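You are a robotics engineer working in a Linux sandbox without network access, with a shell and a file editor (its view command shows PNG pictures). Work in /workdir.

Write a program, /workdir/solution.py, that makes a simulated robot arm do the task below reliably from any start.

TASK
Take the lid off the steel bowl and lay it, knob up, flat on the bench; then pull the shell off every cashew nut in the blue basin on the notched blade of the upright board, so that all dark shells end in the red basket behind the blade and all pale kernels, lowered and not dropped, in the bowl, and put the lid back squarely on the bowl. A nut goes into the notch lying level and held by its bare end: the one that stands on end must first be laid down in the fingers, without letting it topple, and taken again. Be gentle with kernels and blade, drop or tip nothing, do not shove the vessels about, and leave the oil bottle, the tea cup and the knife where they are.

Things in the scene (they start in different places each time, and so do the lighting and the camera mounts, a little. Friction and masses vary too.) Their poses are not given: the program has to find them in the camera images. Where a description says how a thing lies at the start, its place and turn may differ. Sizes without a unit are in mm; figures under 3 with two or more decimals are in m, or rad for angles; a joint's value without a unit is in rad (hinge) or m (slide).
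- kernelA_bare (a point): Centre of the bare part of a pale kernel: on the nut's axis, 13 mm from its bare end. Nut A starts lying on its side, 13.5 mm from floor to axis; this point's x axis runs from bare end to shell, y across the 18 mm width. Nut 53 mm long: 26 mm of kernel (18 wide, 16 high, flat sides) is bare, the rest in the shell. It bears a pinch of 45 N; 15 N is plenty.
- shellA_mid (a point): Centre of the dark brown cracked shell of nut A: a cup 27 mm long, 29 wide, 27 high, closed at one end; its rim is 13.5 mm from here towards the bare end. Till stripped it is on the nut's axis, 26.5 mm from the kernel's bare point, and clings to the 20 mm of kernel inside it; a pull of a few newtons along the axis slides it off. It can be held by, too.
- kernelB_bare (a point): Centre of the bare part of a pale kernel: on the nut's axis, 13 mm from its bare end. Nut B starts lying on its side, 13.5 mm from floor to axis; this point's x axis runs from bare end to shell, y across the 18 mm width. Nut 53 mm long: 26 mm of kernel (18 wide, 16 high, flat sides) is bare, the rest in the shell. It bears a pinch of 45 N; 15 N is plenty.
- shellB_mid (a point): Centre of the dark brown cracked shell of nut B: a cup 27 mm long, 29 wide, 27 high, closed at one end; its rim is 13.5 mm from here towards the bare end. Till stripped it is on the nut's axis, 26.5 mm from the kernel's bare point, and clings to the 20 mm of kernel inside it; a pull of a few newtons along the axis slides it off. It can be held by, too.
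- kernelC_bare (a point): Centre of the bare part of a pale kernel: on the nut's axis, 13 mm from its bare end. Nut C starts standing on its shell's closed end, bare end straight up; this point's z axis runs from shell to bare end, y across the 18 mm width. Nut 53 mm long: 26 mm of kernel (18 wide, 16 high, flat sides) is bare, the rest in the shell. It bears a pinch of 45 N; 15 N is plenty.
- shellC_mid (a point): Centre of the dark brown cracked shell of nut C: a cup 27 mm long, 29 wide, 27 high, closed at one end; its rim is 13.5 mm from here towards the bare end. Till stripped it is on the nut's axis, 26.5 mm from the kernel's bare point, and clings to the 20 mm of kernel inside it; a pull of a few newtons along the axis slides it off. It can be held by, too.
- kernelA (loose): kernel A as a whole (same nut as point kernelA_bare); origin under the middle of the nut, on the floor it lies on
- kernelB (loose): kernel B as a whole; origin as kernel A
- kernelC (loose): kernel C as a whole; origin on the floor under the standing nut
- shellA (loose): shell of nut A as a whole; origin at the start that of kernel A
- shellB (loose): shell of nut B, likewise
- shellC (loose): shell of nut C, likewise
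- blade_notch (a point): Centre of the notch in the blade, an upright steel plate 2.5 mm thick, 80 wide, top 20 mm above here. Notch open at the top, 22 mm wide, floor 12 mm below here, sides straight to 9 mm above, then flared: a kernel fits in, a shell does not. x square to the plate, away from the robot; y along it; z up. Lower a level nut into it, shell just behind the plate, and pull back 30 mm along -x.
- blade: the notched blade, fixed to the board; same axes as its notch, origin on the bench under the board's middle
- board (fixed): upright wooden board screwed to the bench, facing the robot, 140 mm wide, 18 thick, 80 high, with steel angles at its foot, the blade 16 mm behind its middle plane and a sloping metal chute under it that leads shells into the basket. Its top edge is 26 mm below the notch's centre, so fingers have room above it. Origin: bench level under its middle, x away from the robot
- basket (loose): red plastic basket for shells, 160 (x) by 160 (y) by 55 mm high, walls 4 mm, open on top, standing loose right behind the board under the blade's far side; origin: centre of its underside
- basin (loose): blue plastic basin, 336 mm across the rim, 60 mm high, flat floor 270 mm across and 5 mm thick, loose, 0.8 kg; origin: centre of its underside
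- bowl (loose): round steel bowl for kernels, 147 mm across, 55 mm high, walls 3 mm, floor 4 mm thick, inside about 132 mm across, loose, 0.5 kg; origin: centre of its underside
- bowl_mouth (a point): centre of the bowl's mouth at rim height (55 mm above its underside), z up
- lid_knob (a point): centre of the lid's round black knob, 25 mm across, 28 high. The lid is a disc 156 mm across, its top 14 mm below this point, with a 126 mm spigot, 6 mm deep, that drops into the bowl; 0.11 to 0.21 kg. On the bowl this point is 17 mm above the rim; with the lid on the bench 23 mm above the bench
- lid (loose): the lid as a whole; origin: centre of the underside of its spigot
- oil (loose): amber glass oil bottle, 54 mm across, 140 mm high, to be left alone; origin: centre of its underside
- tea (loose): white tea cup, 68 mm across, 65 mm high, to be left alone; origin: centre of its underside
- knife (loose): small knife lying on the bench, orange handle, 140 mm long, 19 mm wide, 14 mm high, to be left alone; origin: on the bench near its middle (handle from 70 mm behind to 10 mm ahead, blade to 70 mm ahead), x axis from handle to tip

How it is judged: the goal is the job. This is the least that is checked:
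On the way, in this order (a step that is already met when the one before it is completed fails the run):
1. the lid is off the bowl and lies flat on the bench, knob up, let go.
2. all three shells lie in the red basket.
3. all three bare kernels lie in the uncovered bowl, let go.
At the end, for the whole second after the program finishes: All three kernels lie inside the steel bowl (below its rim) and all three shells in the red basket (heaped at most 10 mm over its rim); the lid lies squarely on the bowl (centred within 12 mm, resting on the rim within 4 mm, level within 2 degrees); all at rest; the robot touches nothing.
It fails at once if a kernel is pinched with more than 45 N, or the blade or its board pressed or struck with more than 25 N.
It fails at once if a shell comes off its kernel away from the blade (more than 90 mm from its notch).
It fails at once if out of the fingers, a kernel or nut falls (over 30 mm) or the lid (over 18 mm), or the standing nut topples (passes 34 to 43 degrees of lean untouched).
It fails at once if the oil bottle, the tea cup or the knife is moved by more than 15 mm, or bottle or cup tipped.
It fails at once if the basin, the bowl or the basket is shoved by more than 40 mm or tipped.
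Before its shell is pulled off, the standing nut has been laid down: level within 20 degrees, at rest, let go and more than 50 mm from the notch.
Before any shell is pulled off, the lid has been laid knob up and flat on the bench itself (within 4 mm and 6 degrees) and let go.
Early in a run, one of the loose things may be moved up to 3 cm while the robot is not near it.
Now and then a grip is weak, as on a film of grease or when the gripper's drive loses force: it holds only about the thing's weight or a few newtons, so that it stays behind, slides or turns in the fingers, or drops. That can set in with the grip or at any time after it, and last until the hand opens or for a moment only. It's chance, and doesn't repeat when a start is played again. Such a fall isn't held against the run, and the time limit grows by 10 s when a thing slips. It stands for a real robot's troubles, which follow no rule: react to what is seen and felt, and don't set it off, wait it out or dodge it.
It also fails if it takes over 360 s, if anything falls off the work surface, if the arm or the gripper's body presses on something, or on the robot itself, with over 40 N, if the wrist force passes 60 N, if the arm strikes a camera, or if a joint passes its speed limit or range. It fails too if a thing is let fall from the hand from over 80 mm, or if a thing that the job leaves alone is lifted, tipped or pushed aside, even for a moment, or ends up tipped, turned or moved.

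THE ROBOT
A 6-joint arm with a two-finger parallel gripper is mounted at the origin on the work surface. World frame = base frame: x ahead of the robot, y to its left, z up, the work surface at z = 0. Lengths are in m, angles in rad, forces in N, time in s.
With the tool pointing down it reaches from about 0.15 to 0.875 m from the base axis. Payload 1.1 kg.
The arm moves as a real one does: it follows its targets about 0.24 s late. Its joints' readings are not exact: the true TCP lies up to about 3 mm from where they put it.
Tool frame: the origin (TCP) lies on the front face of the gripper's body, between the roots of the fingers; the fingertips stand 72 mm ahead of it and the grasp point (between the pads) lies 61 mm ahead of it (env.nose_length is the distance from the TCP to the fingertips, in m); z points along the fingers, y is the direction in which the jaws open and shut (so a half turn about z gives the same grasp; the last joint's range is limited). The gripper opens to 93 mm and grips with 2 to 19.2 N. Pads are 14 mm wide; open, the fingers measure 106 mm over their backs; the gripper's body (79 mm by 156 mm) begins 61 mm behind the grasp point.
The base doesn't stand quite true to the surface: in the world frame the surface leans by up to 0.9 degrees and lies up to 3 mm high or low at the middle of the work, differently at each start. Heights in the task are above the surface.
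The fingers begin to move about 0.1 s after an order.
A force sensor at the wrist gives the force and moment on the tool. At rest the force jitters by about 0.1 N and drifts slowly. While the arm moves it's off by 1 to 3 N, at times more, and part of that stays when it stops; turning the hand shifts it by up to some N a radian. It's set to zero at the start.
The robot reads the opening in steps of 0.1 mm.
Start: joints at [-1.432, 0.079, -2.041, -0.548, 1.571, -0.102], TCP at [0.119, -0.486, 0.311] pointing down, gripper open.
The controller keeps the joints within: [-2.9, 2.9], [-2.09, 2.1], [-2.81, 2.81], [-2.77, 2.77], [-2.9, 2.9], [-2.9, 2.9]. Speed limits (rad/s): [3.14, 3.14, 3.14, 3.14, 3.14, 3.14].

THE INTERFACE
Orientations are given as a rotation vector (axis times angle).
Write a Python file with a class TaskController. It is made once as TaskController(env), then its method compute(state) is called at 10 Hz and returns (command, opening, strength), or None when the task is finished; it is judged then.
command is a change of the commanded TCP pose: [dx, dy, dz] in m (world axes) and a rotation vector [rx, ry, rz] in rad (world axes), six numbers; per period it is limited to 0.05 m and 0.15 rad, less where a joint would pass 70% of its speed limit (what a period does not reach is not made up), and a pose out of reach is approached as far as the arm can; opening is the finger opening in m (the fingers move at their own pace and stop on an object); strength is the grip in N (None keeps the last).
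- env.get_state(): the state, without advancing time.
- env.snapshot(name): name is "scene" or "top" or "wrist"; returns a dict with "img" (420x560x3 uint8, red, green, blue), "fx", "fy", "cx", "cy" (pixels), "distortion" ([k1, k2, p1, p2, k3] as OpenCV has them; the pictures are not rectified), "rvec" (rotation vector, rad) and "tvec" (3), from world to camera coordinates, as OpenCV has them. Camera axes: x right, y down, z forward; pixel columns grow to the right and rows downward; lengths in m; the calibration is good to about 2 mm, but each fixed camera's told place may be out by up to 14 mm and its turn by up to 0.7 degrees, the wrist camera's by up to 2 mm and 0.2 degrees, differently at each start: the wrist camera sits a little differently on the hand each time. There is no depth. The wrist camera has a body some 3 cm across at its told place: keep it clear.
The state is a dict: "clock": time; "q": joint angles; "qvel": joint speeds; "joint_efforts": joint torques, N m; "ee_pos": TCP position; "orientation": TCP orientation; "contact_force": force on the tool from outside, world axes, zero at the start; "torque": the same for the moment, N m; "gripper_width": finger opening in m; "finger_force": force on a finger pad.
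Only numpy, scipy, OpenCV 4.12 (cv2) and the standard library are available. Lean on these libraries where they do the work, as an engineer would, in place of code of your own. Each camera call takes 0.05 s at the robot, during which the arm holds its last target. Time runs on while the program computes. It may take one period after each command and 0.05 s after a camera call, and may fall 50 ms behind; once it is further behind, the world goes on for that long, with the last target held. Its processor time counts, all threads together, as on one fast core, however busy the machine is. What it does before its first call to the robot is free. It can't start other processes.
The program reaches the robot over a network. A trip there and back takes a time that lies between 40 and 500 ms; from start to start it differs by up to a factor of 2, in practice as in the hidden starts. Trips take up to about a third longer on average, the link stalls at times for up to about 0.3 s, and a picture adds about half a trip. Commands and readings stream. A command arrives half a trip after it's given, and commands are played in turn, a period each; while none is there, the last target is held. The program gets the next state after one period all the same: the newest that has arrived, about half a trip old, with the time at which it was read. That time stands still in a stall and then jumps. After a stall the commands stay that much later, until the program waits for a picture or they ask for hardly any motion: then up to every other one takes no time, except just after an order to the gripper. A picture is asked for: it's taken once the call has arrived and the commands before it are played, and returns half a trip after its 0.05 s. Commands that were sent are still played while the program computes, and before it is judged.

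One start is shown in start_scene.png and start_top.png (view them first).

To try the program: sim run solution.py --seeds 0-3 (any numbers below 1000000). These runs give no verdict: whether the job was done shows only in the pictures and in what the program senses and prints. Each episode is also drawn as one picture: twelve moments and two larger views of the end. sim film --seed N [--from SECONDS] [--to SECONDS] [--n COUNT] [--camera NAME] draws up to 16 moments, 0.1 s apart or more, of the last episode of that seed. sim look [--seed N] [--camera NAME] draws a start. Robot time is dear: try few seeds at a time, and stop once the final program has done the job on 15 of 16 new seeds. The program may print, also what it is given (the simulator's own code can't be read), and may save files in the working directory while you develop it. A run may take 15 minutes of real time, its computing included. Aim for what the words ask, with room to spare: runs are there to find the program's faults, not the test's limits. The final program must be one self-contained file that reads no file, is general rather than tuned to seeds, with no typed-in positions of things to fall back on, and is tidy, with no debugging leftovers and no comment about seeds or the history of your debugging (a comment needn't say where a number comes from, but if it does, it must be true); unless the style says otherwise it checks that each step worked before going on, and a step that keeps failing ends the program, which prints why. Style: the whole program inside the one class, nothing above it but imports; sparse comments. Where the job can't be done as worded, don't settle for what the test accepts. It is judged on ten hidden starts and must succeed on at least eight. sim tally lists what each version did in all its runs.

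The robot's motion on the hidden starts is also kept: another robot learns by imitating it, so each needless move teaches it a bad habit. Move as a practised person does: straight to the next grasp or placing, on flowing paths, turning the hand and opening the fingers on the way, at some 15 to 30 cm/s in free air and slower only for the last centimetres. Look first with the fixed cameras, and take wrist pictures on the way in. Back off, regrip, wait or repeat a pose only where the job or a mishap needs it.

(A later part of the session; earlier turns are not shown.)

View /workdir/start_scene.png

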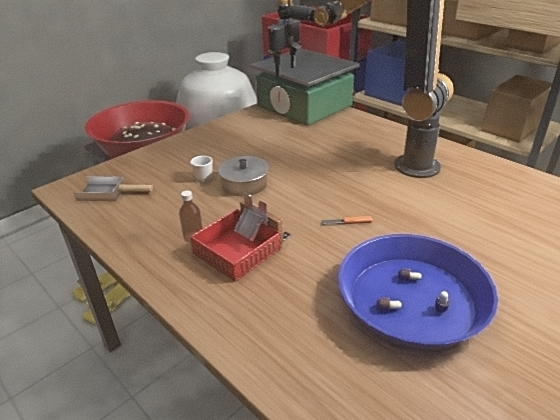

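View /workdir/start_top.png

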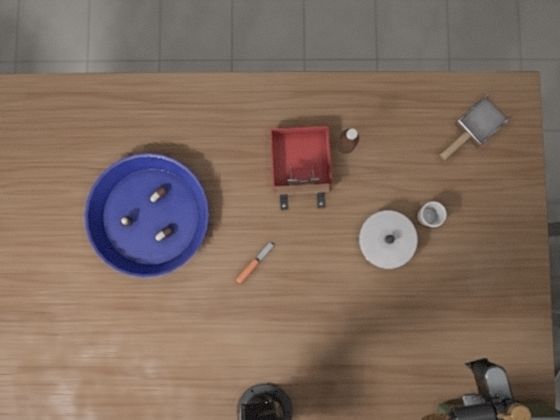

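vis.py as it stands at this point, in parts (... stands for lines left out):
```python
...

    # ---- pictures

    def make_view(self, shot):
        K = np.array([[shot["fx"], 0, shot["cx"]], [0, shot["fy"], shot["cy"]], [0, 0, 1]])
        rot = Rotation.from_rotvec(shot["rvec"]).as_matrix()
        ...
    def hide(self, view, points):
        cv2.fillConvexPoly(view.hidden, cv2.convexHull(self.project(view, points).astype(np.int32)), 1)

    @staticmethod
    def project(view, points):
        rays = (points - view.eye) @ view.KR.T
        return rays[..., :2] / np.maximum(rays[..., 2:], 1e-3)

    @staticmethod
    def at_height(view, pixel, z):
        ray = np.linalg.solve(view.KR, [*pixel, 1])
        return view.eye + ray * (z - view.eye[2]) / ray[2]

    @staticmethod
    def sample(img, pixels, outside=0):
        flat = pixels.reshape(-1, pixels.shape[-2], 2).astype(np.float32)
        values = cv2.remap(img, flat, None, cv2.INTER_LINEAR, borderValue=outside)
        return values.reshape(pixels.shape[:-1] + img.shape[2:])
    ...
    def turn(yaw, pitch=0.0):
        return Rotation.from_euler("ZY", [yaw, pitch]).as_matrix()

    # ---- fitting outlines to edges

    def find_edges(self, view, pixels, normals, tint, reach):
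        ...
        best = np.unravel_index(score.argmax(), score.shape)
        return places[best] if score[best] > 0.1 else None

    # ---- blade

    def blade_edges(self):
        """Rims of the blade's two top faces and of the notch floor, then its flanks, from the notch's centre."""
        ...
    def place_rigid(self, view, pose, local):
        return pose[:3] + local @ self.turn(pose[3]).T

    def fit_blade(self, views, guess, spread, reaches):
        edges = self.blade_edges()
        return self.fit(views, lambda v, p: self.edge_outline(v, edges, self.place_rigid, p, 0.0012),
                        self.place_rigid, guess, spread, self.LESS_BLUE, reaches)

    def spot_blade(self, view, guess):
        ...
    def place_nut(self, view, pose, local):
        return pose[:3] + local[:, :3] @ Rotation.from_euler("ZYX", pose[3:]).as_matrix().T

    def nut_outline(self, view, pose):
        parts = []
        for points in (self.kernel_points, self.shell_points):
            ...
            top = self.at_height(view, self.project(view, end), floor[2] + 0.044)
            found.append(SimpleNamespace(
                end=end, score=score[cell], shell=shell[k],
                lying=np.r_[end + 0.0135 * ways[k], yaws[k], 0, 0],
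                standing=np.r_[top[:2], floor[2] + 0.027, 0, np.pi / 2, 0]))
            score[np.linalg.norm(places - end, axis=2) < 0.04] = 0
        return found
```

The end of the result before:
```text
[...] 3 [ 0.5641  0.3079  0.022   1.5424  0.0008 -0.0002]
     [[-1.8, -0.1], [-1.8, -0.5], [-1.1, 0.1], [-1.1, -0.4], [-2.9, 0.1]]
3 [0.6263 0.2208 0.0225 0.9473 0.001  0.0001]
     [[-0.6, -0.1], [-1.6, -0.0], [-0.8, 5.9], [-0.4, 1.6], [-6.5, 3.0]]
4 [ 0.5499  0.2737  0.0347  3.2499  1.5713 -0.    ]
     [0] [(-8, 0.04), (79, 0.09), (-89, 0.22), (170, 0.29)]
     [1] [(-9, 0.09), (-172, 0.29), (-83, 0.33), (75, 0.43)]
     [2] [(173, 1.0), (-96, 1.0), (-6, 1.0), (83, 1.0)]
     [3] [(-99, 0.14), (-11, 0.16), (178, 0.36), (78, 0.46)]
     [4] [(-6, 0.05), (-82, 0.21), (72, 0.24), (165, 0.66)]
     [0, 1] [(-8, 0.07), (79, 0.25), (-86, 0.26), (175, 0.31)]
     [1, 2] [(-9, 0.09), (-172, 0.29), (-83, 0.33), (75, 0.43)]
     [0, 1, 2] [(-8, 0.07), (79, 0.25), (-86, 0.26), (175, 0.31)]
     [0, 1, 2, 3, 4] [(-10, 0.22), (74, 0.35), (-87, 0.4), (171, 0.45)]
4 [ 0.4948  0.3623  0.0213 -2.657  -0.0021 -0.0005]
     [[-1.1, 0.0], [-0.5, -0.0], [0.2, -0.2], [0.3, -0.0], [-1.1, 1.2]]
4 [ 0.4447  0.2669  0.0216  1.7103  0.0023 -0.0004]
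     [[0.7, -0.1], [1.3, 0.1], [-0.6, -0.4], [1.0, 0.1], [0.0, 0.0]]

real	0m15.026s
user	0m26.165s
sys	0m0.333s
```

```bash
cd /workdir; cat > solution.py <<'E'
from types import SimpleNamespace

import cv2
import numpy as np
from scipy.optimize import least_squares
from scipy.spatial.transform import Rotation


class TaskController:
    """Shells the cashew nuts. The job is a generator that yields one arm command per period.

    A hand pose is (x, y, z, yaw, tilt) of a point between the pads, 7 mm behind the fingertips.
    A nut pose is the centre of its shell's rim, yaw, pitch, and the direction (y, z) its kernel curves in.
    """

    PERIOD = 0.1
    FAST, SLOW, ACCELERATION = 0.28, 0.06, 0.9
    METRES_PER_RADIAN = 0.22
    GRIP_FORCE = 15.0
    PAD_DEPTH = 0.0654
    NUT_OPENING, KNOB_OPENING = 0.042, 0.052
    UP = np.array([0.0, 0.0, 1.0])

    LID_RADIUS, LID_THICKNESS, LID_TOP_ON_BOWL = 0.0776, 0.009, 0.058
    NOTCH_HEIGHT = 0.106
    AXIS_HEIGHT = 0.0135
    HOLD_FROM_RIM = 0.017
    PICK_TILT = np.radians(40)

    # Round sections in mm: distance from the shell's rim, radius, sideways offset of the centre.
    KERNEL = [(-26, 1.5, 1), (-25, 4, 1), (-23, 6.5, 1), (-20, 7.9, 1), (-16, 8.4, .5), (-8, 8.4, -.7), (0, 8, -1.4)]
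    SHELL = [(0.2, 13.7, 0), (7, 13.9, 0), (16, 13, 0), (22, 11.1, 0), (25.4, 7.2, 0), (26.6, 3.5, 0)]
    # Edges of the +y finger in mm: tool x, distance from the pad's face, tool z.
    FINGER_EDGES = np.array([[[-7, 0, 68], [-7, 0, 35]], [[5, 0, 71], [-6, 0, 71]], [[7, 9.5, 38], [6, 5.5, 70]],
                             [[6, 5, 72.4], [6, 3, 72.4]], [[6, 2, 71], [6, .5, 71]]])
    # What counts as an edge: any change of colour, or a signed change going outwards.
    COLOUR = np.array([[.15, .7, -.5], [.15, -.7, -.2], [.15, 0, .7]])
    BRIGHTER = np.full((3, 1), 1 / 3)
    LESS_BLUE = np.array([[0.], [0.], [-1.]])

    class GiveUp(Exception):
        pass

    class Lost(Exception):
        pass

    def __init__(self, env):
        self.env = env
        self.kernel_points, self.shell_points = self.ring_points(self.KERNEL), self.ring_points(self.SHELL)
        self.camera_shift = np.zeros(3)
        self.opening, self.held_width = 0.093, None
        self.views = []
        self.steps = self.job()

    def compute(self, state):
        self.state = state
        try:
            return next(self.steps), self.opening, self.GRIP_FORCE
        except StopIteration:
            self.say("done")
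        except self.GiveUp as reason:
            self.say(f"giving up: {reason}")
        return None

    def say(self, text):
        print(f"{self.state['clock']:6.1f} s  {text}")

    # ---- the job

    def job(self):
        self.survey()
        yield from self.uncover()
        nuts = yield from self.find_blade_and_nuts()
        for slot, nut in enumerate(nuts):
            nut = yield from self.approach_nut(nut)
            if nut[4] > 1:
                nut = yield from self.lay_down(nut)
            yield from self.pick_nut(nut)
            yield from self.strip()
            yield from self.put_in_bowl(slot)
        yield from self.cover()

    def survey(self):
        top = self.look("top")
        self.lid = self.spot_lid(top, np.array([0.45, 0, self.LID_TOP_ON_BOWL]), 0.48)
        if self.lid is None:
            raise self.GiveUp("the lid is not to be seen")
        centre, yaw = self.spot_basket(top)
        self.notch = np.r_[centre - 0.078 * self.heading(yaw) + self.NOTCH_HEIGHT * self.UP, yaw]
        self.lid_spot = self.free_spot(top, self.lid)
        wrist = self.look_from(self.env.snapshot("wrist"))
        self.state = self.env.get_state()
        axes = Rotation.from_rotvec(self.state["orientation"]).as_matrix()
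        self.camera_place, self.camera_axes = (wrist.eye - self.state["ee_pos"]) @ axes, (wrist.rot @ axes).T
        self.pose = np.r_[self.measured_point(), np.arctan2(axes[1, 0], axes[0, 0]), 0]

    def uncover(self):
        self.opening = self.KNOB_OPENING
        yield from self.move(self.way(self.radial(self.lid + 0.08 * self.UP)))
        view = self.look("wrist")
        self.camera_shift = -self.finger_offset(view).pose
        view.eye = view.eye + view.axes @ self.camera_shift
        self.lid = self.locate_lid(view, self.lid)
        self.bowl = self.lid - self.LID_TOP_ON_BOWL * self.UP
        yield from self.pick_lid()
        self.lid = np.r_[self.lid_spot[:2], self.bowl[2] + self.LID_THICKNESS]
        yield from self.put_lid(self.lid, self.pose[2] + 0.03)

    def locate_lid(self, view, guess):
        rough = self.spot_lid(view, guess, 0.06)
        lid = self.fit_circle([view], rough, self.LID_RADIUS, [0.01] * 3, (8, 4, 2))
        self.say(f"lid {lid.pose.round(4)} {lid.share:.2f}")
        return lid.pose

    def pick_lid(self):
        knob = np.r_[self.lid + 0.012 * self.UP, self.pose[3], 0]
        yield from self.move(self.way(self.above(knob, 0.03)), self.way(knob, 0.1))
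        yield from self.grip()

    def put_lid(self, top, carry_height):
        down = self.radial(top + 0.012 * self.UP)
        yield from self.move(self.way(self.at_z(self.pose, carry_height), 0.15, 0.015),
                             self.way(self.at_z(down, carry_height), blend=0.03),
                             self.way(self.above(down, 0.012), 0.2), self.way(self.above(down, -0.001), 0.03))
        yield from self.hold(8)
        yield from self.release(self.KNOB_OPENING)

    def find_blade_and_nuts(self):
        post = np.r_[self.notch[:3] - 0.05 * self.heading(self.notch[3]) + 0.065 * self.UP, self.notch[3], 0]
        yield from self.move(self.way(self.above(self.pose, 0.09), blend=0.06), self.way(post))
        view, top = self.look("wrist"), self.look("top")
        blade = self.fit_blade([view], self.spot_blade(view, self.notch), [.01, .01, .006, .1])
        self.say(f"blade {blade.pose.round(4)} {blade.share:.2f}")
        self.notch, self.blade_views = blade.pose, [view]
        seen = self.spot_lid(top, self.lid, 0.05)
        top.eye = top.eye + (self.lid - seen)
        self.basin = self.spot_basin(top)
        self.floor = self.notch[2] - self.NOTCH_HEIGHT + 0.005
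        ends = self.spot_nuts(top, self.basin + self.floor * self.UP, 0.13)[:3]
        ends.sort(key=lambda end: end.shell)
        lying = sorted((end.lying for end in ends[1:]), key=lambda nut: abs(self.wrap(nut[3] - self.pose[3])))
        return lying + [ends[0].standing]

    def approach_nut(self, nut):
        if nut[4] > 1:
            nut = self.refine_standing(nut, self.views[-8:])
            return nut
        self.next_opening = self.NUT_OPENING
        self.opening = self.NUT_OPENING
        yield from self.travel(self.above(self.hold_on(nut), 0.07))
        return self.locate_nut(self.look("wrist"), nut)

    def locate_nut(self, view, guess):
        ends = self.spot_nuts(view, np.r_[guess[:2], self.floor], 0.06)
        end = min(ends, key=lambda e: np.linalg.norm(e.lying[:2] - guess[:2]) - 0.1 * e.score)
        nut = self.fit_nut([view], end.lying, [.01, .01, .004, .3, .005, .7, .5])
        self.say(f"nut {nut.pose.round(4)} {nut.share:.2f} guess {guess.round(3)}")
        self.floor = nut.pose[2] - self.AXIS_HEIGHT
        return nut.pose

    def refine_standing(self, guess, views):
        spread = [.01, .01, .003, 1e-4, .005, 2, 2]
        good = []
        for view in views:
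            if view.axes[2, 2] > -0.5 or np.linalg.norm(view.eye - guess[:3]) > 0.32:
                continue
            ends = self.spot_nuts(view, np.r_[self.at_height(view, self.project(view, guess[:3] + .017 * self.UP),
                                                             self.floor + .0135)[:2], self.floor], 0.04)
            if ends:
                nut = self.fit_nut([view], ends[0].standing, spread)
                self.say(f"standing {nut.pose.round(4)} {nut.share:.2f}")
                if nut.share > 0.7:
                    good.append(view)
                    guess = nut.pose
        self.standing_views = good
        return self.fit_nut(good, np.r_[guess[:5], 0, 0], spread, (4, 2.5, 2)).pose

    def spin_of(self, nut):
        return nut[3] + np.arctan2(nut[6], -nut[5])

    def lay_down(self, nut):
        self.say(f"standing {nut.round(4)} spin {self.spin_of(nut):.2f}")
        yaw, lay = self.plan_lay_down(nut)
        pick = np.r_[nut[:3] + 0.015 * self.UP, yaw, self.PICK_TILT]
        self.opening = self.NUT_OPENING
        yield from self.travel(self.above(self.back_off(pick, 0.04), 0.015))
        view = self.look("wrist")
        fit = self.fit_nut(self.standing_views + [view], np.r_[nut[:5], 0, 0], [.01, .01, .003, 1e-4, .005, 2, 2])
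        nut = fit.pose
        self.say(f"standing {nut.round(4)} spin {self.spin_of(nut):.2f} {fit.share:.2f}")
        pick[:3] = nut[:3] + 0.015 * self.UP
        pick[3] += self.wrap(4 * (self.spin_of(nut) - yaw)) / 4
        yield from self.move(self.way(self.back_off(pick, 0.022)), self.way(pick, self.SLOW))
        yield from self.grip()
        lay[2] = nut[2] - 0.027 + self.AXIS_HEIGHT + 0.001
        yield from self.move(self.way(self.above(pick, 0.022), 0.12, 0.012), self.way(self.above(lay, 0.035), blend=0.025),
                             self.way(self.above(lay, 0.012), 0.15), self.way(lay, 0.04))
        yield from self.release(self.NUT_OPENING)
        nut = np.r_[lay[:3] + 0.015 * self.heading(lay[3]), lay[3], 0, 0, 0]
        yield from self.move(self.way(self.above(lay, 0.015), blend=0.012), self.way(self.above(self.hold_on(nut), 0.04)))
        return self.locate_nut(self.look("wrist"), nut)

    def plan_lay_down(self, nut):
        """The hand's yaw for taking the standing nut, and the pose for laying it, with the least turning."""
        options = []
        radial = np.arctan2(self.basin[1], self.basin[0])
        for quarter in range(4):
            yaw = radial + self.wrap(self.spin_of(nut) + quarter * np.pi / 2 - radial)
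            pick = np.r_[nut[:3] + 0.015 * self.UP, yaw, self.PICK_TILT]
            if not (self.is_clear(pick) and self.is_clear(self.back_off(pick, 0.04))):
                continue
            for lay_yaw in radial + np.arange(-2.0, 2.1, 0.25):
                lay = np.r_[self.basin + 0.025 * self.heading(lay_yaw) + (self.floor + self.AXIS_HEIGHT) * self.UP,
                            lay_yaw, self.PICK_TILT - np.pi / 2]
                cost = (0.5 * abs(yaw - self.pose[3]) + abs(lay_yaw - yaw) + abs(lay_yaw - self.notch[3])
                        + 6 * (quarter % 2))
                options.append((cost, pick, lay))
        for _, pick, lay in sorted(options, key=lambda option: option[0]):
            if all(map(self.is_clear, [lay, *np.linspace(self.above(pick, 0.02), self.above(lay, 0.03), 5)])):
                return pick[3], lay
        raise self.GiveUp("no room to lay the standing nut down")

    def hold_on(self, nut):
        """The hand pose that takes a lying nut by its bare end, as nearly as the last joint allows."""
        point = nut[:3] - self.HOLD_FROM_RIM * self.heading(nut[3])
        base = self.joints(np.r_[point, 0, 0])[0]
        return np.r_[point, base + np.clip(self.wrap(nut[3] - base), -2.87, 2.87), 0]

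    def pick_nut(self, nut):
        hold = self.hold_on(nut)
        yield from self.move(self.way(self.above(hold, 0.025), blend=0.015), self.way(hold, 0.08))
        yield from self.grip()

    def at_notch(self, x, y, z):
        return np.r_[self.notch[:3] + self.turn(self.notch[3]) @ [x, y, z], self.notch[3], 0]

    def strip(self):
        side = np.sign((self.pose - self.notch[[0, 1, 2, 3, 3]])[:3] @ self.turn(self.notch[3])[:, 1])
        post = self.at_notch(-0.0125, 0.045 * side, 0.048)
        yield from self.move(self.way(self.above(self.pose, 0.075), 0.22, 0.05),
                             self.way(self.at_z(0.4 * self.pose + 0.6 * post, post[2]), blend=0.06), self.way(post))
        view = self.look("wrist")
        held = self.nut_in_hand(view)
        self.hide(view, self.place_nut(view, held.pose, 1.15 * np.vstack([self.kernel_points, self.shell_points])))
        self.blade_views.append(view)
        blade = self.fit_blade(self.blade_views, self.notch, [.005, .005, .005, .05])
        self.say(f"blade {blade.pose.round(4)} {blade.share:.2f}")
        self.notch = blade.pose
        x = -0.0125
        yield from self.move(self.way(self.at_notch(x, 0, 0.044), 0.15, 0.015), self.way(self.at_notch(x, 0, 0.0005), self.SLOW, 0.001),
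                             self.way(self.at_notch(x - 0.033, 0, 0.0005), 0.05, 0.005), self.way(self.at_notch(x - 0.045, 0, 0.03)))

    def nut_in_hand(self, view):
        yaw = np.arctan2(view.axes[1, 0], view.axes[0, 0])
        guess = np.r_[view.tcp + view.axes @ [self.HOLD_FROM_RIM, 0, self.PAD_DEPTH], yaw, 0, 0, 0]
        held = self.fit_nut([view], guess, [.004, .004, .003, .1, .1, 1, 1])
        self.say(f"held {((held.pose[:3] - guess[:3]) @ view.axes * 1000).round(1)} {(held.pose - guess)[3:].round(2)} {held.share:.2f}")
        return held

    def put_in_bowl(self, slot):
        post = self.radial(self.bowl + 0.12 * self.UP)
        yield from self.move(self.way(post))
        self.look("wrist")
        x, y = [(0, 0.025), (0, -0.025), (-0.03, 0)][slot]
        down = np.r_[self.bowl + self.turn(post[3]) @ [x, y, 0.004 + 0.008 + 0.0015], post[3], 0]
        yield from self.move(self.way(self.above(down, 0.06), blend=0.03), self.way(self.above(down, 0.012), 0.2), self.way(down, 0.04))
        yield from self.release(0.03)
        yield from self.move(self.way(self.above(down, 0.08)))

    def cover(self):
        self.opening = self.KNOB_OPENING
        yield from self.move(self.way(self.radial(self.lid + 0.085 * self.UP)))
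        self.lid = self.locate_lid(self.look("wrist"), self.lid)
        yield from self.pick_lid()
        top = self.bowl + self.LID_TOP_ON_BOWL * self.UP
        yield from self.put_lid(top, top[2] + 0.042)
        yield from self.move(self.way(self.above(self.pose, 0.08)))
        self.locate_lid(self.look("wrist"), top)
        self.look("top")

    # ---- arm and gripper

    @staticmethod
    def wrap(angle):
        return (angle + np.pi) % (2 * np.pi) - np.pi

    @staticmethod
    def heading(yaw):
        return np.array([np.cos(yaw), np.sin(yaw), 0])

    @staticmethod
    def turn(yaw, pitch=0.0):
        return Rotation.from_euler("ZY", [yaw, pitch]).as_matrix()

    @staticmethod
    def hand_rotation(pose):
        return Rotation.from_euler("ZYX", [pose[3], pose[4], np.pi])

    @staticmethod
    def radial(point):
        return np.r_[point, np.arctan2(point[1], point[0]), 0]

    @staticmethod
    def above(pose, height):
        return pose + [0, 0, height, 0, 0]

    @staticmethod
    def at_z(pose, z):
        return np.r_[pose[:2], z, pose[3:]]

    def back_off(self, pose, distance):
        return np.r_[pose[:3] - self.hand_rotation(pose).apply([0, 0, distance]), pose[3:]]

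    def measured_point(self):
        return self.state["ee_pos"] + Rotation.from_rotvec(self.state["orientation"]).apply([0, 0, self.PAD_DEPTH])

    def joints(self, pose):
        """The base joint, the last joint, and the places of the two wrist joints."""
        outer = self.back_off(pose, self.PAD_DEPTH + 0.129)[:3]
        base = np.arctan2(outer[1], outer[0]) - np.arcsin(0.051 / np.hypot(*outer[:2]))
        upright = Rotation.from_euler("z", -base) * self.hand_rotation(pose) * Rotation.from_euler("x", np.pi)
        pitch, _, spin = upright.as_euler("YXZ")
        return base, -spin, outer, outer - self.turn(base, pitch) @ [0.148, 0, 0]

    def is_clear(self, pose):
        """Whether the joints allow a tilted pose and wrist, body and camera stay off bench and board."""
        _, last, outer, inner = self.joints(pose)
        parts = [(*self.camera_place[:2], self.camera_place[2] - self.PAD_DEPTH)]
        parts += [(x, y, -self.PAD_DEPTH - z) for x in (-.04, .04) for y in (-.078, .078) for z in (0, .06)]
        parts = np.vstack([pose[:3] + self.hand_rotation(pose).apply(parts), outer, inner])
        offsets = np.abs((parts - self.notch[:3] + 0.106 * self.UP) @ self.turn(self.notch[3]))
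        gaps = np.linalg.norm((offsets - [0.025, 0.07, 0.126]).clip(0), axis=1)
        return (abs(last) < 2.6 and inner[2] > self.floor + 0.13 and np.hypot(*inner[:2]) < 0.73
                and gaps[0] > 0.035 and gaps[1:-2].min() > 0.015 and gaps[-2:].min() > 0.06)

    def way(self, pose, speed=FAST, blend=0.01):
        return SimpleNamespace(pose=np.array(pose, float), speed=speed, blend=blend)

    def step_to(self, pose):
        old, new = self.pose, pose
        self.pose = pose
        shift = self.back_off(new, self.PAD_DEPTH)[:3] - self.back_off(old, self.PAD_DEPTH)[:3]
        yield np.r_[shift, (self.hand_rotation(new) * self.hand_rotation(old).inv()).as_rotvec()]

    def hold(self, periods):
        for _ in range(periods):
            yield from self.step_to(self.pose)

    def plan_path(self, ways):
        """One pose per period along the waypoints, corners rounded, within speed and acceleration limits."""
        scale = np.array([1, 1, 1, self.METRES_PER_RADIAN, self.METRES_PER_RADIAN])
        corners = [self.pose * scale] + [way.pose * scale for way in ways]
        points, limits = [corners[0]], [0.0]
        for i, way in enumerate(ways, 1):
            before, corner, after = corners[i - 1], corners[i], corners[min(i + 1, len(ways))]
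            back, ahead = (min(0.5, way.blend / (np.linalg.norm(p - corner) + 1e-9)) * (p - corner)
                           for p in (before, after))
            last = i == len(ways)
            entry = corner if last else corner + back
            points += list(np.linspace(points[-1], entry, 30)[1:])
            limits += [way.speed] * 29
            if not last:
                u = np.linspace(0, 1, 16)[1:, None]
                points += list(corner + (1 - u) ** 2 * back + u ** 2 * ahead)
                limits += list(np.linspace(way.speed, ways[i].speed, 15))
        points, limits = np.array(points), np.array(limits)
        distinct = np.r_[True, np.linalg.norm(np.diff(points, axis=0), axis=1) > 1e-7]
        points, speed = points[distinct], limits[distinct]
        if len(points) < 3:
            return [ways[-1].pose]
        legs = np.diff(points, axis=0)
        length = np.linalg.norm(legs, axis=1)
        bend = np.linalg.norm(np.diff(legs / length[:, None], axis=0), axis=1) * 2 / (length[1:] + length[:-1])
        speed[1:-1] = np.minimum(speed[1:-1], np.sqrt(self.ACCELERATION / (bend + 1e-9)))
        speed[-1] = 0
        for i in range(len(length)):
            speed[i + 1] = min(speed[i + 1], np.sqrt(speed[i] ** 2 + 2 * self.ACCELERATION * length[i]))
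        for i in reversed(range(len(length))):
            speed[i] = min(speed[i], np.sqrt(speed[i + 1] ** 2 + 2 * self.ACCELERATION * length[i]))
        times = np.r_[0, np.cumsum(2 * length / (speed[1:] + speed[:-1]))]
        ticks = np.linspace(0, times[-1], int(times[-1] / self.PERIOD) + 2)[1:]
        return np.column_stack([np.interp(ticks, times, column) for column in points.T]) / scale

    def move(self, *ways):
        for pose in self.plan_path(ways):
            yield from self.step_to(pose)

    def travel(self, goal):
        """Go to a pose, arching over the blade if the way leads past it."""
        leg = goal - self.pose
        length = np.hypot(*leg[:2]) + 1e-9
        share = (self.notch[:2] - self.pose[:2]) @ leg[:2] / length ** 2
        passes = np.linalg.norm(self.pose[:2] + np.clip(share, 0, 1) * leg[:2] - self.notch[:2]) < 0.13
        shares = [s for s in (share - 0.09 / length, share + 0.09 / length) if passes and 0.1 < s < 0.9]
        arch = [self.way(self.at_z(self.pose + s * leg, self.notch[2] + 0.06), blend=0.08) for s in shares]
        yield from self.move(*arch, self.way(goal))

    def grip(self):
        yield from self.hold(2)
        self.opening = 0.0
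        widths = []
        for _ in range(25):
            yield from self.hold(1)
            widths.append(self.state["gripper_width"])
            if self.state["finger_force"] > 5 and len(widths) > 1 and abs(widths[-2] - widths[-1]) < 0.0004:
                break
        self.held_width = widths[-1]
        self.say(f"grip {self.held_width:.4f} {self.state['finger_force']:.1f} {((self.measured_point() - self.pose[:3]) * 1000).round(1)}")

    def release(self, opening):
        yield from self.hold(2)
        self.opening, width, self.held_width = opening, self.state["gripper_width"], None
        for _ in range(15):
            yield from self.hold(1)
            if self.state["gripper_width"] > width + 0.002:
                break

    # ---- pictures

    def look(self, name):
        view = self.look_from(self.env.snapshot(name))
        if name == "wrist":
            self.attach_to_hand(view, self.env.get_state()["gripper_width"])
            self.views.append(view)
        return view

E
python3 - <<'E'
v=open('/workdir/vis.py').read()
v=v[v.index("    def make_view"):].replace("def make_view","def look_from")
a=v.index("    @staticmethod\n    def turn"); b=v.index("    # ---- fitting"); v=v[:a]+v[b:]
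a=v.index("    @staticmethod\n    def nut_points"); b=v.index("    def nut_outline")
v=v[:a]+'''    @staticmethod
    def ring_points(sections):
        angles = np.linspace(0, 2 * np.pi, 24, endpoint=False)
        return np.array([(x, r * np.cos(a), r * np.sin(a), offset) for x, r, offset in sections for a in angles]) / 1000

    def place_nut(self, view, pose, local):
        return pose[:3] + (local[:, :3] + local[:, 3:] * [0, pose[5], pose[6]]) @ self.turn(*pose[3:5]).T

'''+v[b:]
v=v.replace("yaws[k], 0, 0]","yaws[k], 0, -1, 0]").replace("np.pi / 2, 0]","np.pi / 2, 0, 0]")
v=v.replace("def fit_blade(self, views, guess, spread, reaches):","def fit_blade(self, views, guess, spread):").replace("self.LESS_BLUE, reaches)","self.LESS_BLUE, (4, 2.5, 2))")
v=v.replace("    # ---- blade\n",'''    def free_spot(self, top, lid):
        """A patch of bare bench for the lid, near the bowl and on the robot's side of it."""
        step = 0.004
        img, places = self.plan_view(top, lid * [1, 1, 0], 0.38, step)
        shares = (img + 5) / (img + 5).sum(2, keepdims=True)
        odd = np.linalg.norm(shares - np.median(shares, axis=(0, 1)), axis=2)
        disc = (np.hypot(*np.mgrid[-30:31, -30:31]) * step < 0.118).astype(np.float32)
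        clutter = cv2.filter2D(((odd - 0.04) / 0.05).clip(0, 1).astype(np.float32), -1, disc) * step ** 2
        away, reach = np.linalg.norm(places[..., :2] - lid[:2], axis=2), np.linalg.norm(places, axis=2)
        cost = 400 * clutter + away + 0.3 * np.abs(reach - 0.42) + 0.1 * np.abs(places[..., 1])
        cost[(away < 0.2) | (away > 0.26) | (reach < 0.3) | (reach > np.hypot(*lid[:2]))] = np.inf
        return places[np.unravel_index(cost.argmin(), cost.shape)]

    # ---- vessels

    def outline_of(self, top, mask, height, name):
        contours, _ = cv2.findContours(mask.astype(np.uint8), cv2.RETR_EXTERNAL, cv2.CHAIN_APPROX_SIMPLE)
        hull = max(map(cv2.convexHull, contours), key=cv2.contourArea, default=None)
        if hull is None or cv2.contourArea(hull) < 1000:
            raise self.GiveUp(f"the {name} is not to be seen")
        return np.float32([self.at_height(top, pixel, height)[:2] for pixel in hull[:, 0]])

    def spot_basket(self, top):
        r, g, b = np.moveaxis(top.img, 2, 0)
        centre, _, angle = cv2.minAreaRect(self.outline_of(top, (r > 1.8 * g + 5) & (b > 0.8 * g), 0.055, "basket"))
        return np.r_[centre, 0], self.wrap(4 * np.radians(angle)) / 4

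    def spot_basin(self, top):
        r, g, b = np.moveaxis(top.img, 2, 0)
        return np.r_[cv2.minEnclosingCircle(self.outline_of(top, b > 1.25 * r + 8, 0.06, "basin"))[0], 0]

    # ---- blade
''')
open('/workdir/solution.py','a').write(v)
E
cat > tail.py <<'E'

import pickle as _pk, time as _tm, traceback as _tb
_Base=TaskController
class TaskController(_Base):
    def __init__(s,env):
        super().__init__(env); s._pics=[]; s._log=[]; s._txt=[]
    def look_from(s,shot):
        s._pics.append((shot,s.env.get_state(),getattr(s,'pose',None))); return super().look_from(shot)
    def say(s,t):
        s._txt.append((s.state['clock'],t)); super().say(t)
    def compute(s,st):
        try: r=super().compute(st)
        except Exception: _tb.print_exc(); print(_tb.format_exc()); r=None
        s._log.append((st,s.pose.copy(),s.opening))
        if r is None:
            f='d/r_%d.pkl'%(_tm.time()*1000); print(f)
            _pk.dump(dict(pics=s._pics,log=s._log,txt=s._txt,at={k:v for k,v in vars(s).items() if isinstance(v,(np.ndarray,float))}),open(f,'wb'))
        return r
E
cat > dev.sh <<'E'
cd /workdir; cat solution.py tail.py > dev.py; sim run dev.py --seeds $1
E
sh dev.sh 0
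```

```text
seed 0: ran (62.42 s, 0.29 s of it while the program computed)
  peaks (forces smoothed over 0.04 s; joint_speed as a share of its limit): {'wrist_N': 6.42, 'joint_speed': 0.42}
  printed:
       2.4 s  lid [ 0.4661 -0.3102  0.0578] 1.00
       4.2 s  grip 0.0246 15.0 [ 0.4 -0.4  1.3]
       9.0 s  blade [ 0.6109 -0.0028  0.1085 -0.1473] 1.00
      11.3 s  nut [ 4.583e-01  3.076e-01  2.200e-02  6.190e-02  6.000e-04 -9.400e-01
      1.897e-01] 0.99 guess [ 0.467  0.31   0.021  0.     0.    -1.     0.   ]
      13.1 s  grip 0.0179 14.9 [ 0.4 -0.   1. ]
      14.9 s  held [ 1.1  0.4 -1.7] [ 0.   -0.01 -0.69 -0.1 ] 0.92
      14.9 s  blade [ 0.6109 -0.0027  0.1076 -0.1473] 0.96
      23.8 s  nut [ 5.5920e-01  2.5780e-01  2.1800e-02 -1.6663e+00  1.0000e-03 -1.1178e+00
      2.7740e-01] 0.92 guess [ 0.563  0.255  0.021 -1.658  0.    -1.     0.   ]
      25.8 s  grip 0.0179 15.0 [ 0.1 -0.2  1.1]
      28.0 s  held [ 0.6  0.  -0.8] [-0.    0.01 -0.83 -0.23] 0.94
      28.0 s  blade [ 0.6108 -0.0027  0.1075 -0.1473] 0.90
      34.4 s  standing [ 0.549   0.3777  0.0389 -0.      1.5713 -0.3233  0.8006] 0.81
      34.4 s  standing [ 0.5491  0.3769  0.0406 -0.      1.5716 -0.5565  0.6965] spin 0.90
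      37.8 s  standing [ 0.5492  0.3785  0.038  -0.      1.5715 -0.5146  0.7546] spin 0.97 0.83
      39.5 s  grip 0.0190 15.0 [0.2 0.2 0.9]
      44.1 s  nut [ 5.524e-01  2.833e-01  2.260e-02 -9.589e-01 -5.000e-04 -9.144e-01
     -3.710e-02] 1.00 guess [ 0.552  0.285  0.025 -0.96   0.     0.     0.   ]
      45.9 s  grip 0.0179 15.0 [ 0.1 -0.1  0.9]
      47.7 s  held [ 1.4  0.1 -1.7] [ 0.   -0.02 -0.81 -0.11] 0.92
      47.7 s  blade [ 0.6108 -0.0027  0.1075 -0.1472] 0.88
      54.9 s  lid [ 0.3929 -0.1262  0.0105] 1.00
      56.6 s  grip 0.0246 15.0 [ 0.  -0.2  1.2]
      60.5 s  lid [ 0.4673 -0.3111  0.0577] 1.00
      60.5 s  done
    d/r_1799224997499.pkl
seed 0 drawn, picture: /workdir/pics/film_12_0.png
1 run
```

View /workdir/pics/film_12_0.png

```bash
cd /workdir; cat > rv.py <<'E'
import pickle,glob,cv2,sys,numpy as np
from scipy.spatial.transform import Rotation as R
import matplotlib
E
python3 rv.py; cat > rv.py <<'E'
import pickle,glob,cv2,sys,numpy as np
from scipy.spatial.transform import Rotation as R
np.set_printoptions(precision=4,suppress=True,linewidth=170)
def load(k=-1):
    return pickle.load(open(k if isinstance(k,str) else sorted(glob.glob('d/r_*.pkl'))[k],'rb'))
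def mos(ims,n=3):
    ims=list(ims)
    while len(ims)%n: ims.append(ims[0]*0)
    return np.vstack([np.hstack(ims[i:i+n]) for i in range(0,len(ims),n)])
def sheet(r,a=0,b=999,f=.7,n=5):
    o=[]
    for i,(s,st,p) in enumerate(r['pics']):
        if a<=st['clock']<=b:
            im=cv2.resize(s['img'][...,::-1],None,fx=f,fy=f,interpolation=cv2.INTER_AREA); cv2.putText(im,'%d %.1f'%(i,st['clock']),(5,18),0,.6,(0,255,0),2); o.append(im)
    cv2.imwrite('d/a.png',mos(o,n))
def trace(r,a,b):
    for st,p,op in r['log']:
        if a<=st['clock']<=b:
            m=st['ee_pos']+R.from_rotvec(st['orientation']).apply([0,0,.0654])
            print('%.2f'%st['clock'],(p[:3]*1e3).round(1),(m*1e3).round(1),st['contact_force'].round(1),'%.1f %.1f %.0f'%(st['gripper_width']*1e3,st['finger_force'],op*1e3))
E
python3 -c "
from rv import *
r=load(); sheet(r,1); trace(r,3.2,7.3);print(); trace(r,15,18)"
```

View /workdir/d/a.png

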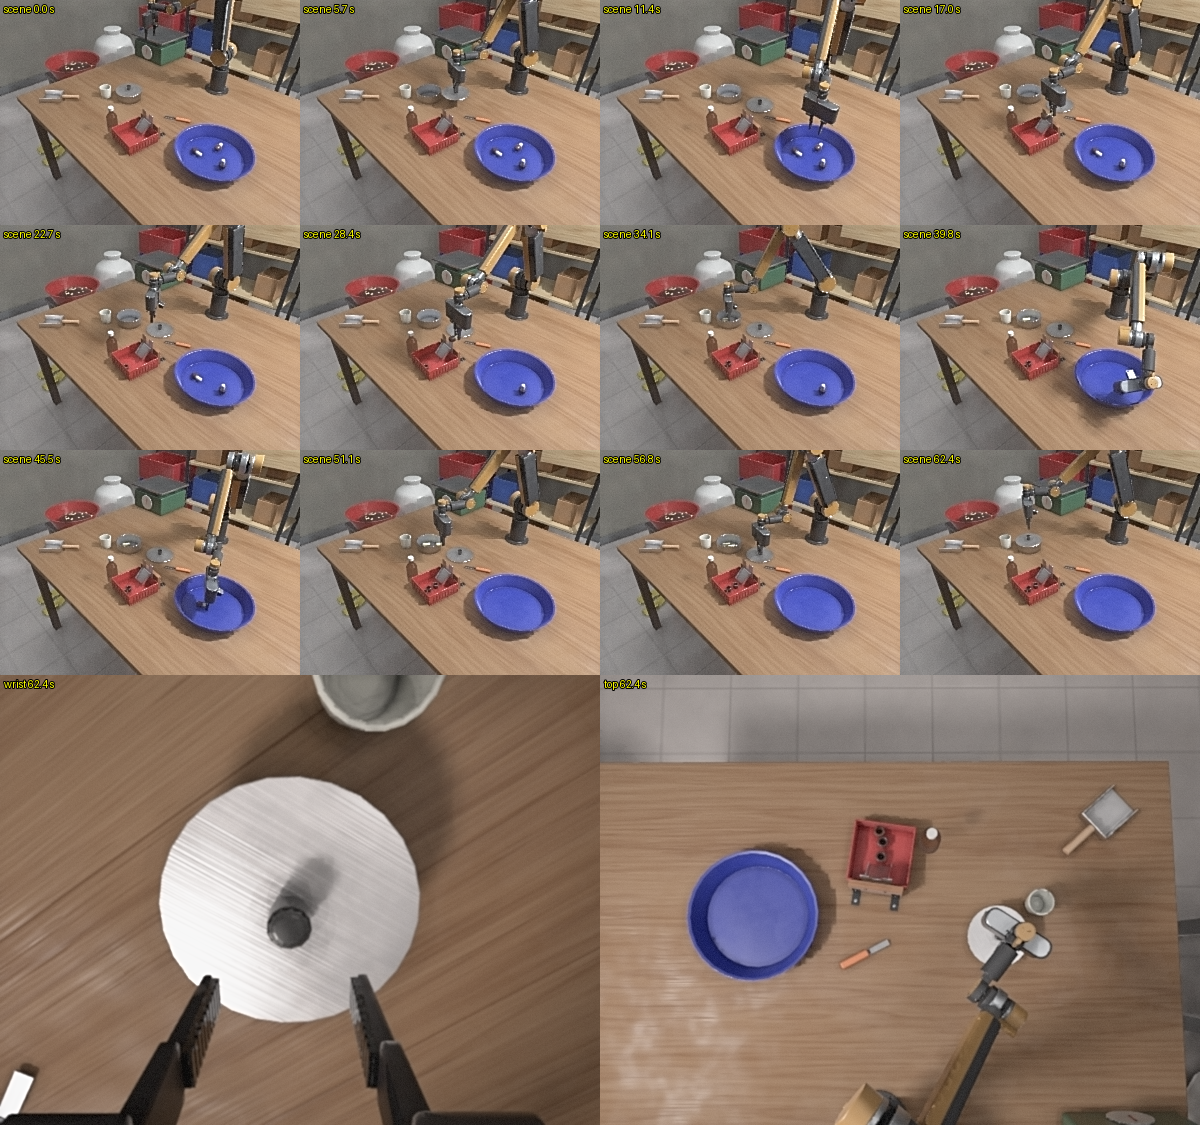

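```text
3.23 [ 466.1 -310.2   73.5] [ 471.9 -310.9  128.1] [-3.8 -1.5  0.1] 52.0 0.0 52
3.34 [ 466.1 -310.2   69.8] [ 470.  -310.2  114.8] [-4.2 -1.9 -0.6] 52.0 0.0 52
3.43 [ 466.1 -310.2   69.8] [ 468.5 -310.   103. ] [-4.7 -0.7  1.1] 52.0 0.0 52
3.53 [ 466.1 -310.2   69.8] [ 467.6 -310.    91.9] [-3.6 -0.7 -1.4] 52.0 0.0 52
3.63 [ 466.1 -310.2   69.8] [ 466.9 -310.1   82.8] [-5.3 -1.  -1.7] 52.0 0.0 0
3.73 [ 466.1 -310.2   69.8] [ 466.5 -310.2   76.5] [-4.6 -0.9 -0.1] 52.0 0.0 0
3.84 [ 466.1 -310.2   69.8] [ 466.3 -310.3   73. ] [-4.1 -0.7  0.1] 52.0 0.0 0
3.93 [ 466.1 -310.2   69.8] [ 466.3 -310.4   71.8] [-4.8 -0.6 -0.4] 49.9 0.0 0
4.03 [ 466.1 -310.2   69.8] [ 466.2 -310.5   71.1] [-4.8 -0.6  0.2] 26.8 0.0 0
4.14 [ 466.1 -310.2   69.8] [ 466.4 -310.6   71.1] [-5.1 -0.6  1.8] 24.6 15.0 0
4.22 [ 466.1 -310.2   74. ] [ 466.5 -310.6   71.1] [-5.1 -0.4  2.9] 24.6 15.0 0
4.33 [ 466.  -310.2   86.3] [ 466.5 -310.6   70.9] [-4.5 -0.8  2. ] 24.6 15.0 0
4.43 [ 464.6 -306.6   96.3] [ 466.4 -310.6   70.7] [-4.5 -0.8  2. ] 24.6 15.0 0
4.53 [ 460.8 -297.    99.8] [ 466.4 -310.6   70.7] [-4.1 -0.9  1.8] 24.6 15.0 0
4.64 [ 453.9 -279.6   99.8] [ 465.1 -309.6   70.9] [-4.  -0.6 -2.3] 24.6 15.0 0
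4.74 [ 444.6 -256.2   99.8] [ 464.5 -309.2   77. ] [-4.2 -1.5 -1.4] 24.6 15.0 0
4.84 [ 435.1 -232.1   99.8] [ 464.2 -308.5   86.8] [-4.5 -1.7 -1.4] 24.6 15.0 0
4.93 [ 425.5 -208.    99.8] [ 462.5 -303.4   93.5] [-3.3 -0.3 -0.7] 24.6 15.0 0
5.03 [ 416.  -183.9   99.8] [ 458.  -291.6   97. ] [-3.9 -1.9 -2.3] 24.6 15.0 0
5.13 [ 406.6 -160.2   99.8] [ 451.6 -274.5   98.6] [-6.8 -2.  -3.9] 24.6 15.0 0
5.24 [ 399.4 -142.1   98.3] [ 443.1 -252.    99.5] [-4.  -3.5 -0.6] 24.6 15.0 0
5.33 [ 395.2 -131.5   90.8] [ 435.2 -231.3   99.9] [-4.6 -1.7 -2.4] 24.6 15.0 0
5.43 [ 393.2 -126.4   76.6] [ 426.2 -207.9  100.1] [-5.5 -1.3 -1.7] 24.6 15.0 0
5.54 [ 393.  -126.    57.3] [ 416.4 -182.8  100.1] [-5.7 -0.8  0.5] 24.6 15.0 0
5.62 [ 393.  -126.    39.3] [ 409.6 -165.5   99.4] [-6.7 -0.9 -0.9] 24.6 15.0 0
5.73 [ 393.  -126.    28.9] [ 402.6 -148.1   95.5] [-4.3 -2.1 -0.1] 24.6 15.0 0
5.84 [ 393.  -126.    25.1] [ 398.6 -137.1   87.1] [-5.2 -2.4 -1.7] 24.6 15.0 0
5.93 [ 393.  -126.    22.2] [ 396.6 -132.    74.7] [-4.2 -1.2  0.3] 24.6 15.0 0
6.03 [ 393.  -126.    19.8] [ 395.1 -129.1   58.9] [-5.5 -1.8 -1.2] 24.6 15.0 0
6.13 [ 393.  -126.    19.8] [ 394.  -127.6   45.1] [-6.6 -2.  -1.8] 24.6 15.0 0
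6.21 [ 393.  -126.    19.8] [ 393.5 -127.    37.5] [-6.6 -2.3 -1.3] 24.6 15.0 0
6.31 [ 393.  -126.    19.8] [ 393.3 -126.7   30.8] [-6.6 -2.5 -1.7] 24.6 15.0 0
6.42 [ 393.  -126.    19.8] [ 393.  -126.3   25.3] [-6.4 -2.  -2.2] 24.6 15.0 0
6.53 [ 393.  -126.    19.8] [ 393.  -126.2   22.8] [-6.4 -2.1  2.2] 24.6 15.0 0
6.64 [ 393.  -126.    19.8] [ 393.2 -126.3   21.8] [-5.8 -2.   2.2] 24.6 15.0 0
6.74 [ 393.  -126.    19.8] [ 393.2 -126.3   21.2] [-5.8 -1.9  2.2] 24.6 15.0 0
6.84 [ 393.  -126.    19.8] [ 393.2 -126.3   20.8] [-5.7 -2.1  2.2] 24.6 15.0 0
6.93 [ 393.  -126.    19.8] [ 393.2 -126.3   20.6] [-5.8 -2.   2.3] 24.6 15.0 0
7.02 [ 393.  -126.    19.8] [ 393.2 -126.3   20.5] [-5.8 -2.2  2.2] 24.6 15.0 0
7.14 [ 393.  -126.    19.8] [ 393.1 -126.3   20.4] [-5.7 -2.2  2.3] 24.6 15.0 52
7.23 [ 393.  -126.    19.8] [ 393.1 -126.3   20.3] [-5.7 -2.2  2.1] 24.6 15.0 52

15.28 [602.6  26.5 154.6] [601.4  49.6 156.9] [-6.2 -2.5 -0.5] 17.9 14.9 0
15.38 [600.4  11.9 152.9] [603.3  46.5 156.9] [-6.2 -3.2 -0.3] 17.9 14.9 0
15.50 [598.9   2.  147.2] [604.2  44.1 156.8] [-6.2 -2.7  0.1] 17.9 14.9 0
15.60 [598.5  -0.7 139.4] [604.5  39.3 156.8] [-5.4 -2.9 -0. ] 17.9 14.9 0
15.70 [598.5  -0.9 133.2] [603.6  30.3 155.1] [-6.1 -2.5 -0.2] 17.9 14.9 0
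15.79 [598.5  -0.9 127.3] [602.   20.  152.9] [-5.1 -2.4 -0.6] 17.9 14.9 0
15.90 [598.5  -0.9 121.3] [600.8   9.6 150. ] [-5.8 -2.7 -0.4] 17.9 14.9 0
15.97 [598.5  -0.9 115.3] [600.1   5.4 146.4] [-6.3 -2.3 -0.8] 17.9 14.9 0
16.09 [598.5  -0.9 109.5] [599.1   1.4 138.2] [-5.6 -2.4 -0.2] 17.9 14.9 0
16.20 [595.7  -0.5 108.1] [598.8   0.1 131.4] [-6.4 -3.2 -1.2] 17.9 14.9 0
16.28 [590.8   0.3 108.1] [598.7  -0.3 126.3] [-6.1 -3.3 -0.5] 17.9 14.9 0
16.38 [585.9   1.  108.1] [598.7  -0.6 120.9] [-7.  -3.6 -0.4] 17.9 14.9 0
16.48 [581.    1.7 108.1] [598.2  -0.7 115.3] [-6.5 -2.7 -0.5] 17.9 14.9 0
16.60 [576.    2.4 108.1] [595.8  -0.6 111. ] [-6.7 -3.  -0.3] 17.9 14.9 0
16.69 [571.1   3.2 108.1] [593.3  -0.4 109.1] [-5.4 -2.3 -0.1] 17.9 14.9 0
16.79 [565.3   4.  110.5] [589.4   0.  108.2] [-4.6 -2.6 -0.4] 17.9 14.9 0
16.88 [560.6   4.7 121.2] [585.7   0.3 108.3] [-4.4 -2.8  0.1] 17.9 14.9 0
16.98 [555.6   5.5 133.5] [580.9   0.8 108.4] [-5.1 -2.8 -0.4] 17.9 14.9 0
17.09 [554.    5.7 137.6] [574.9   1.8 108.5] [-5.9 -3.1  0.5] 17.9 14.9 0
17.19 [552.2  -0.7 137.2] [569.4   2.8 110.3] [-6.2 -3.1 -0.7] 17.9 15.0 0
17.27 [549.6 -10.  136.7] [565.4   3.6 115.3] [-6.  -2.9 -0.3] 17.9 15.0 0
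17.37 [544.4 -28.8 135.6] [561.5   4.3 123.4] [-6.4 -2.8 -0.8] 17.9 15.0 0
17.49 [537.6 -53.1 134.3] [557.5   4.8 132.5] [-6.1 -2.  -0.7] 17.9 15.0 0
17.58 [530.7 -77.9 132.9] [554.9   2.5 135.3] [-6.1 -1.9 -0.7] 17.9 15.0 0
17.68 [ 523.8 -102.7  131.5] [551.9  -4.4 136.1] [-7.5 -1.2  0. ] 17.9 15.0 0
17.76 [ 516.9 -127.5  130.1] [548.9 -13.5 135.8] [-7.2 -2.2 -1.2] 17.9 15.0 0
17.89 [ 510.  -152.3  128.7] [542.4 -37.6 134.9] [-5.2  0.4 -0.1] 17.9 15.0 0
17.98 [ 503.1 -177.1  127.3] [537.6 -55.7 134.1] [-7.1 -0.3  0.9] 17.9 15.0 0
Traceback (most recent call last):
  File "/workdir/rv.py", line 3, in <module>
    import matplotlib
ModuleNotFoundError: No module named 'matplotlib'
```

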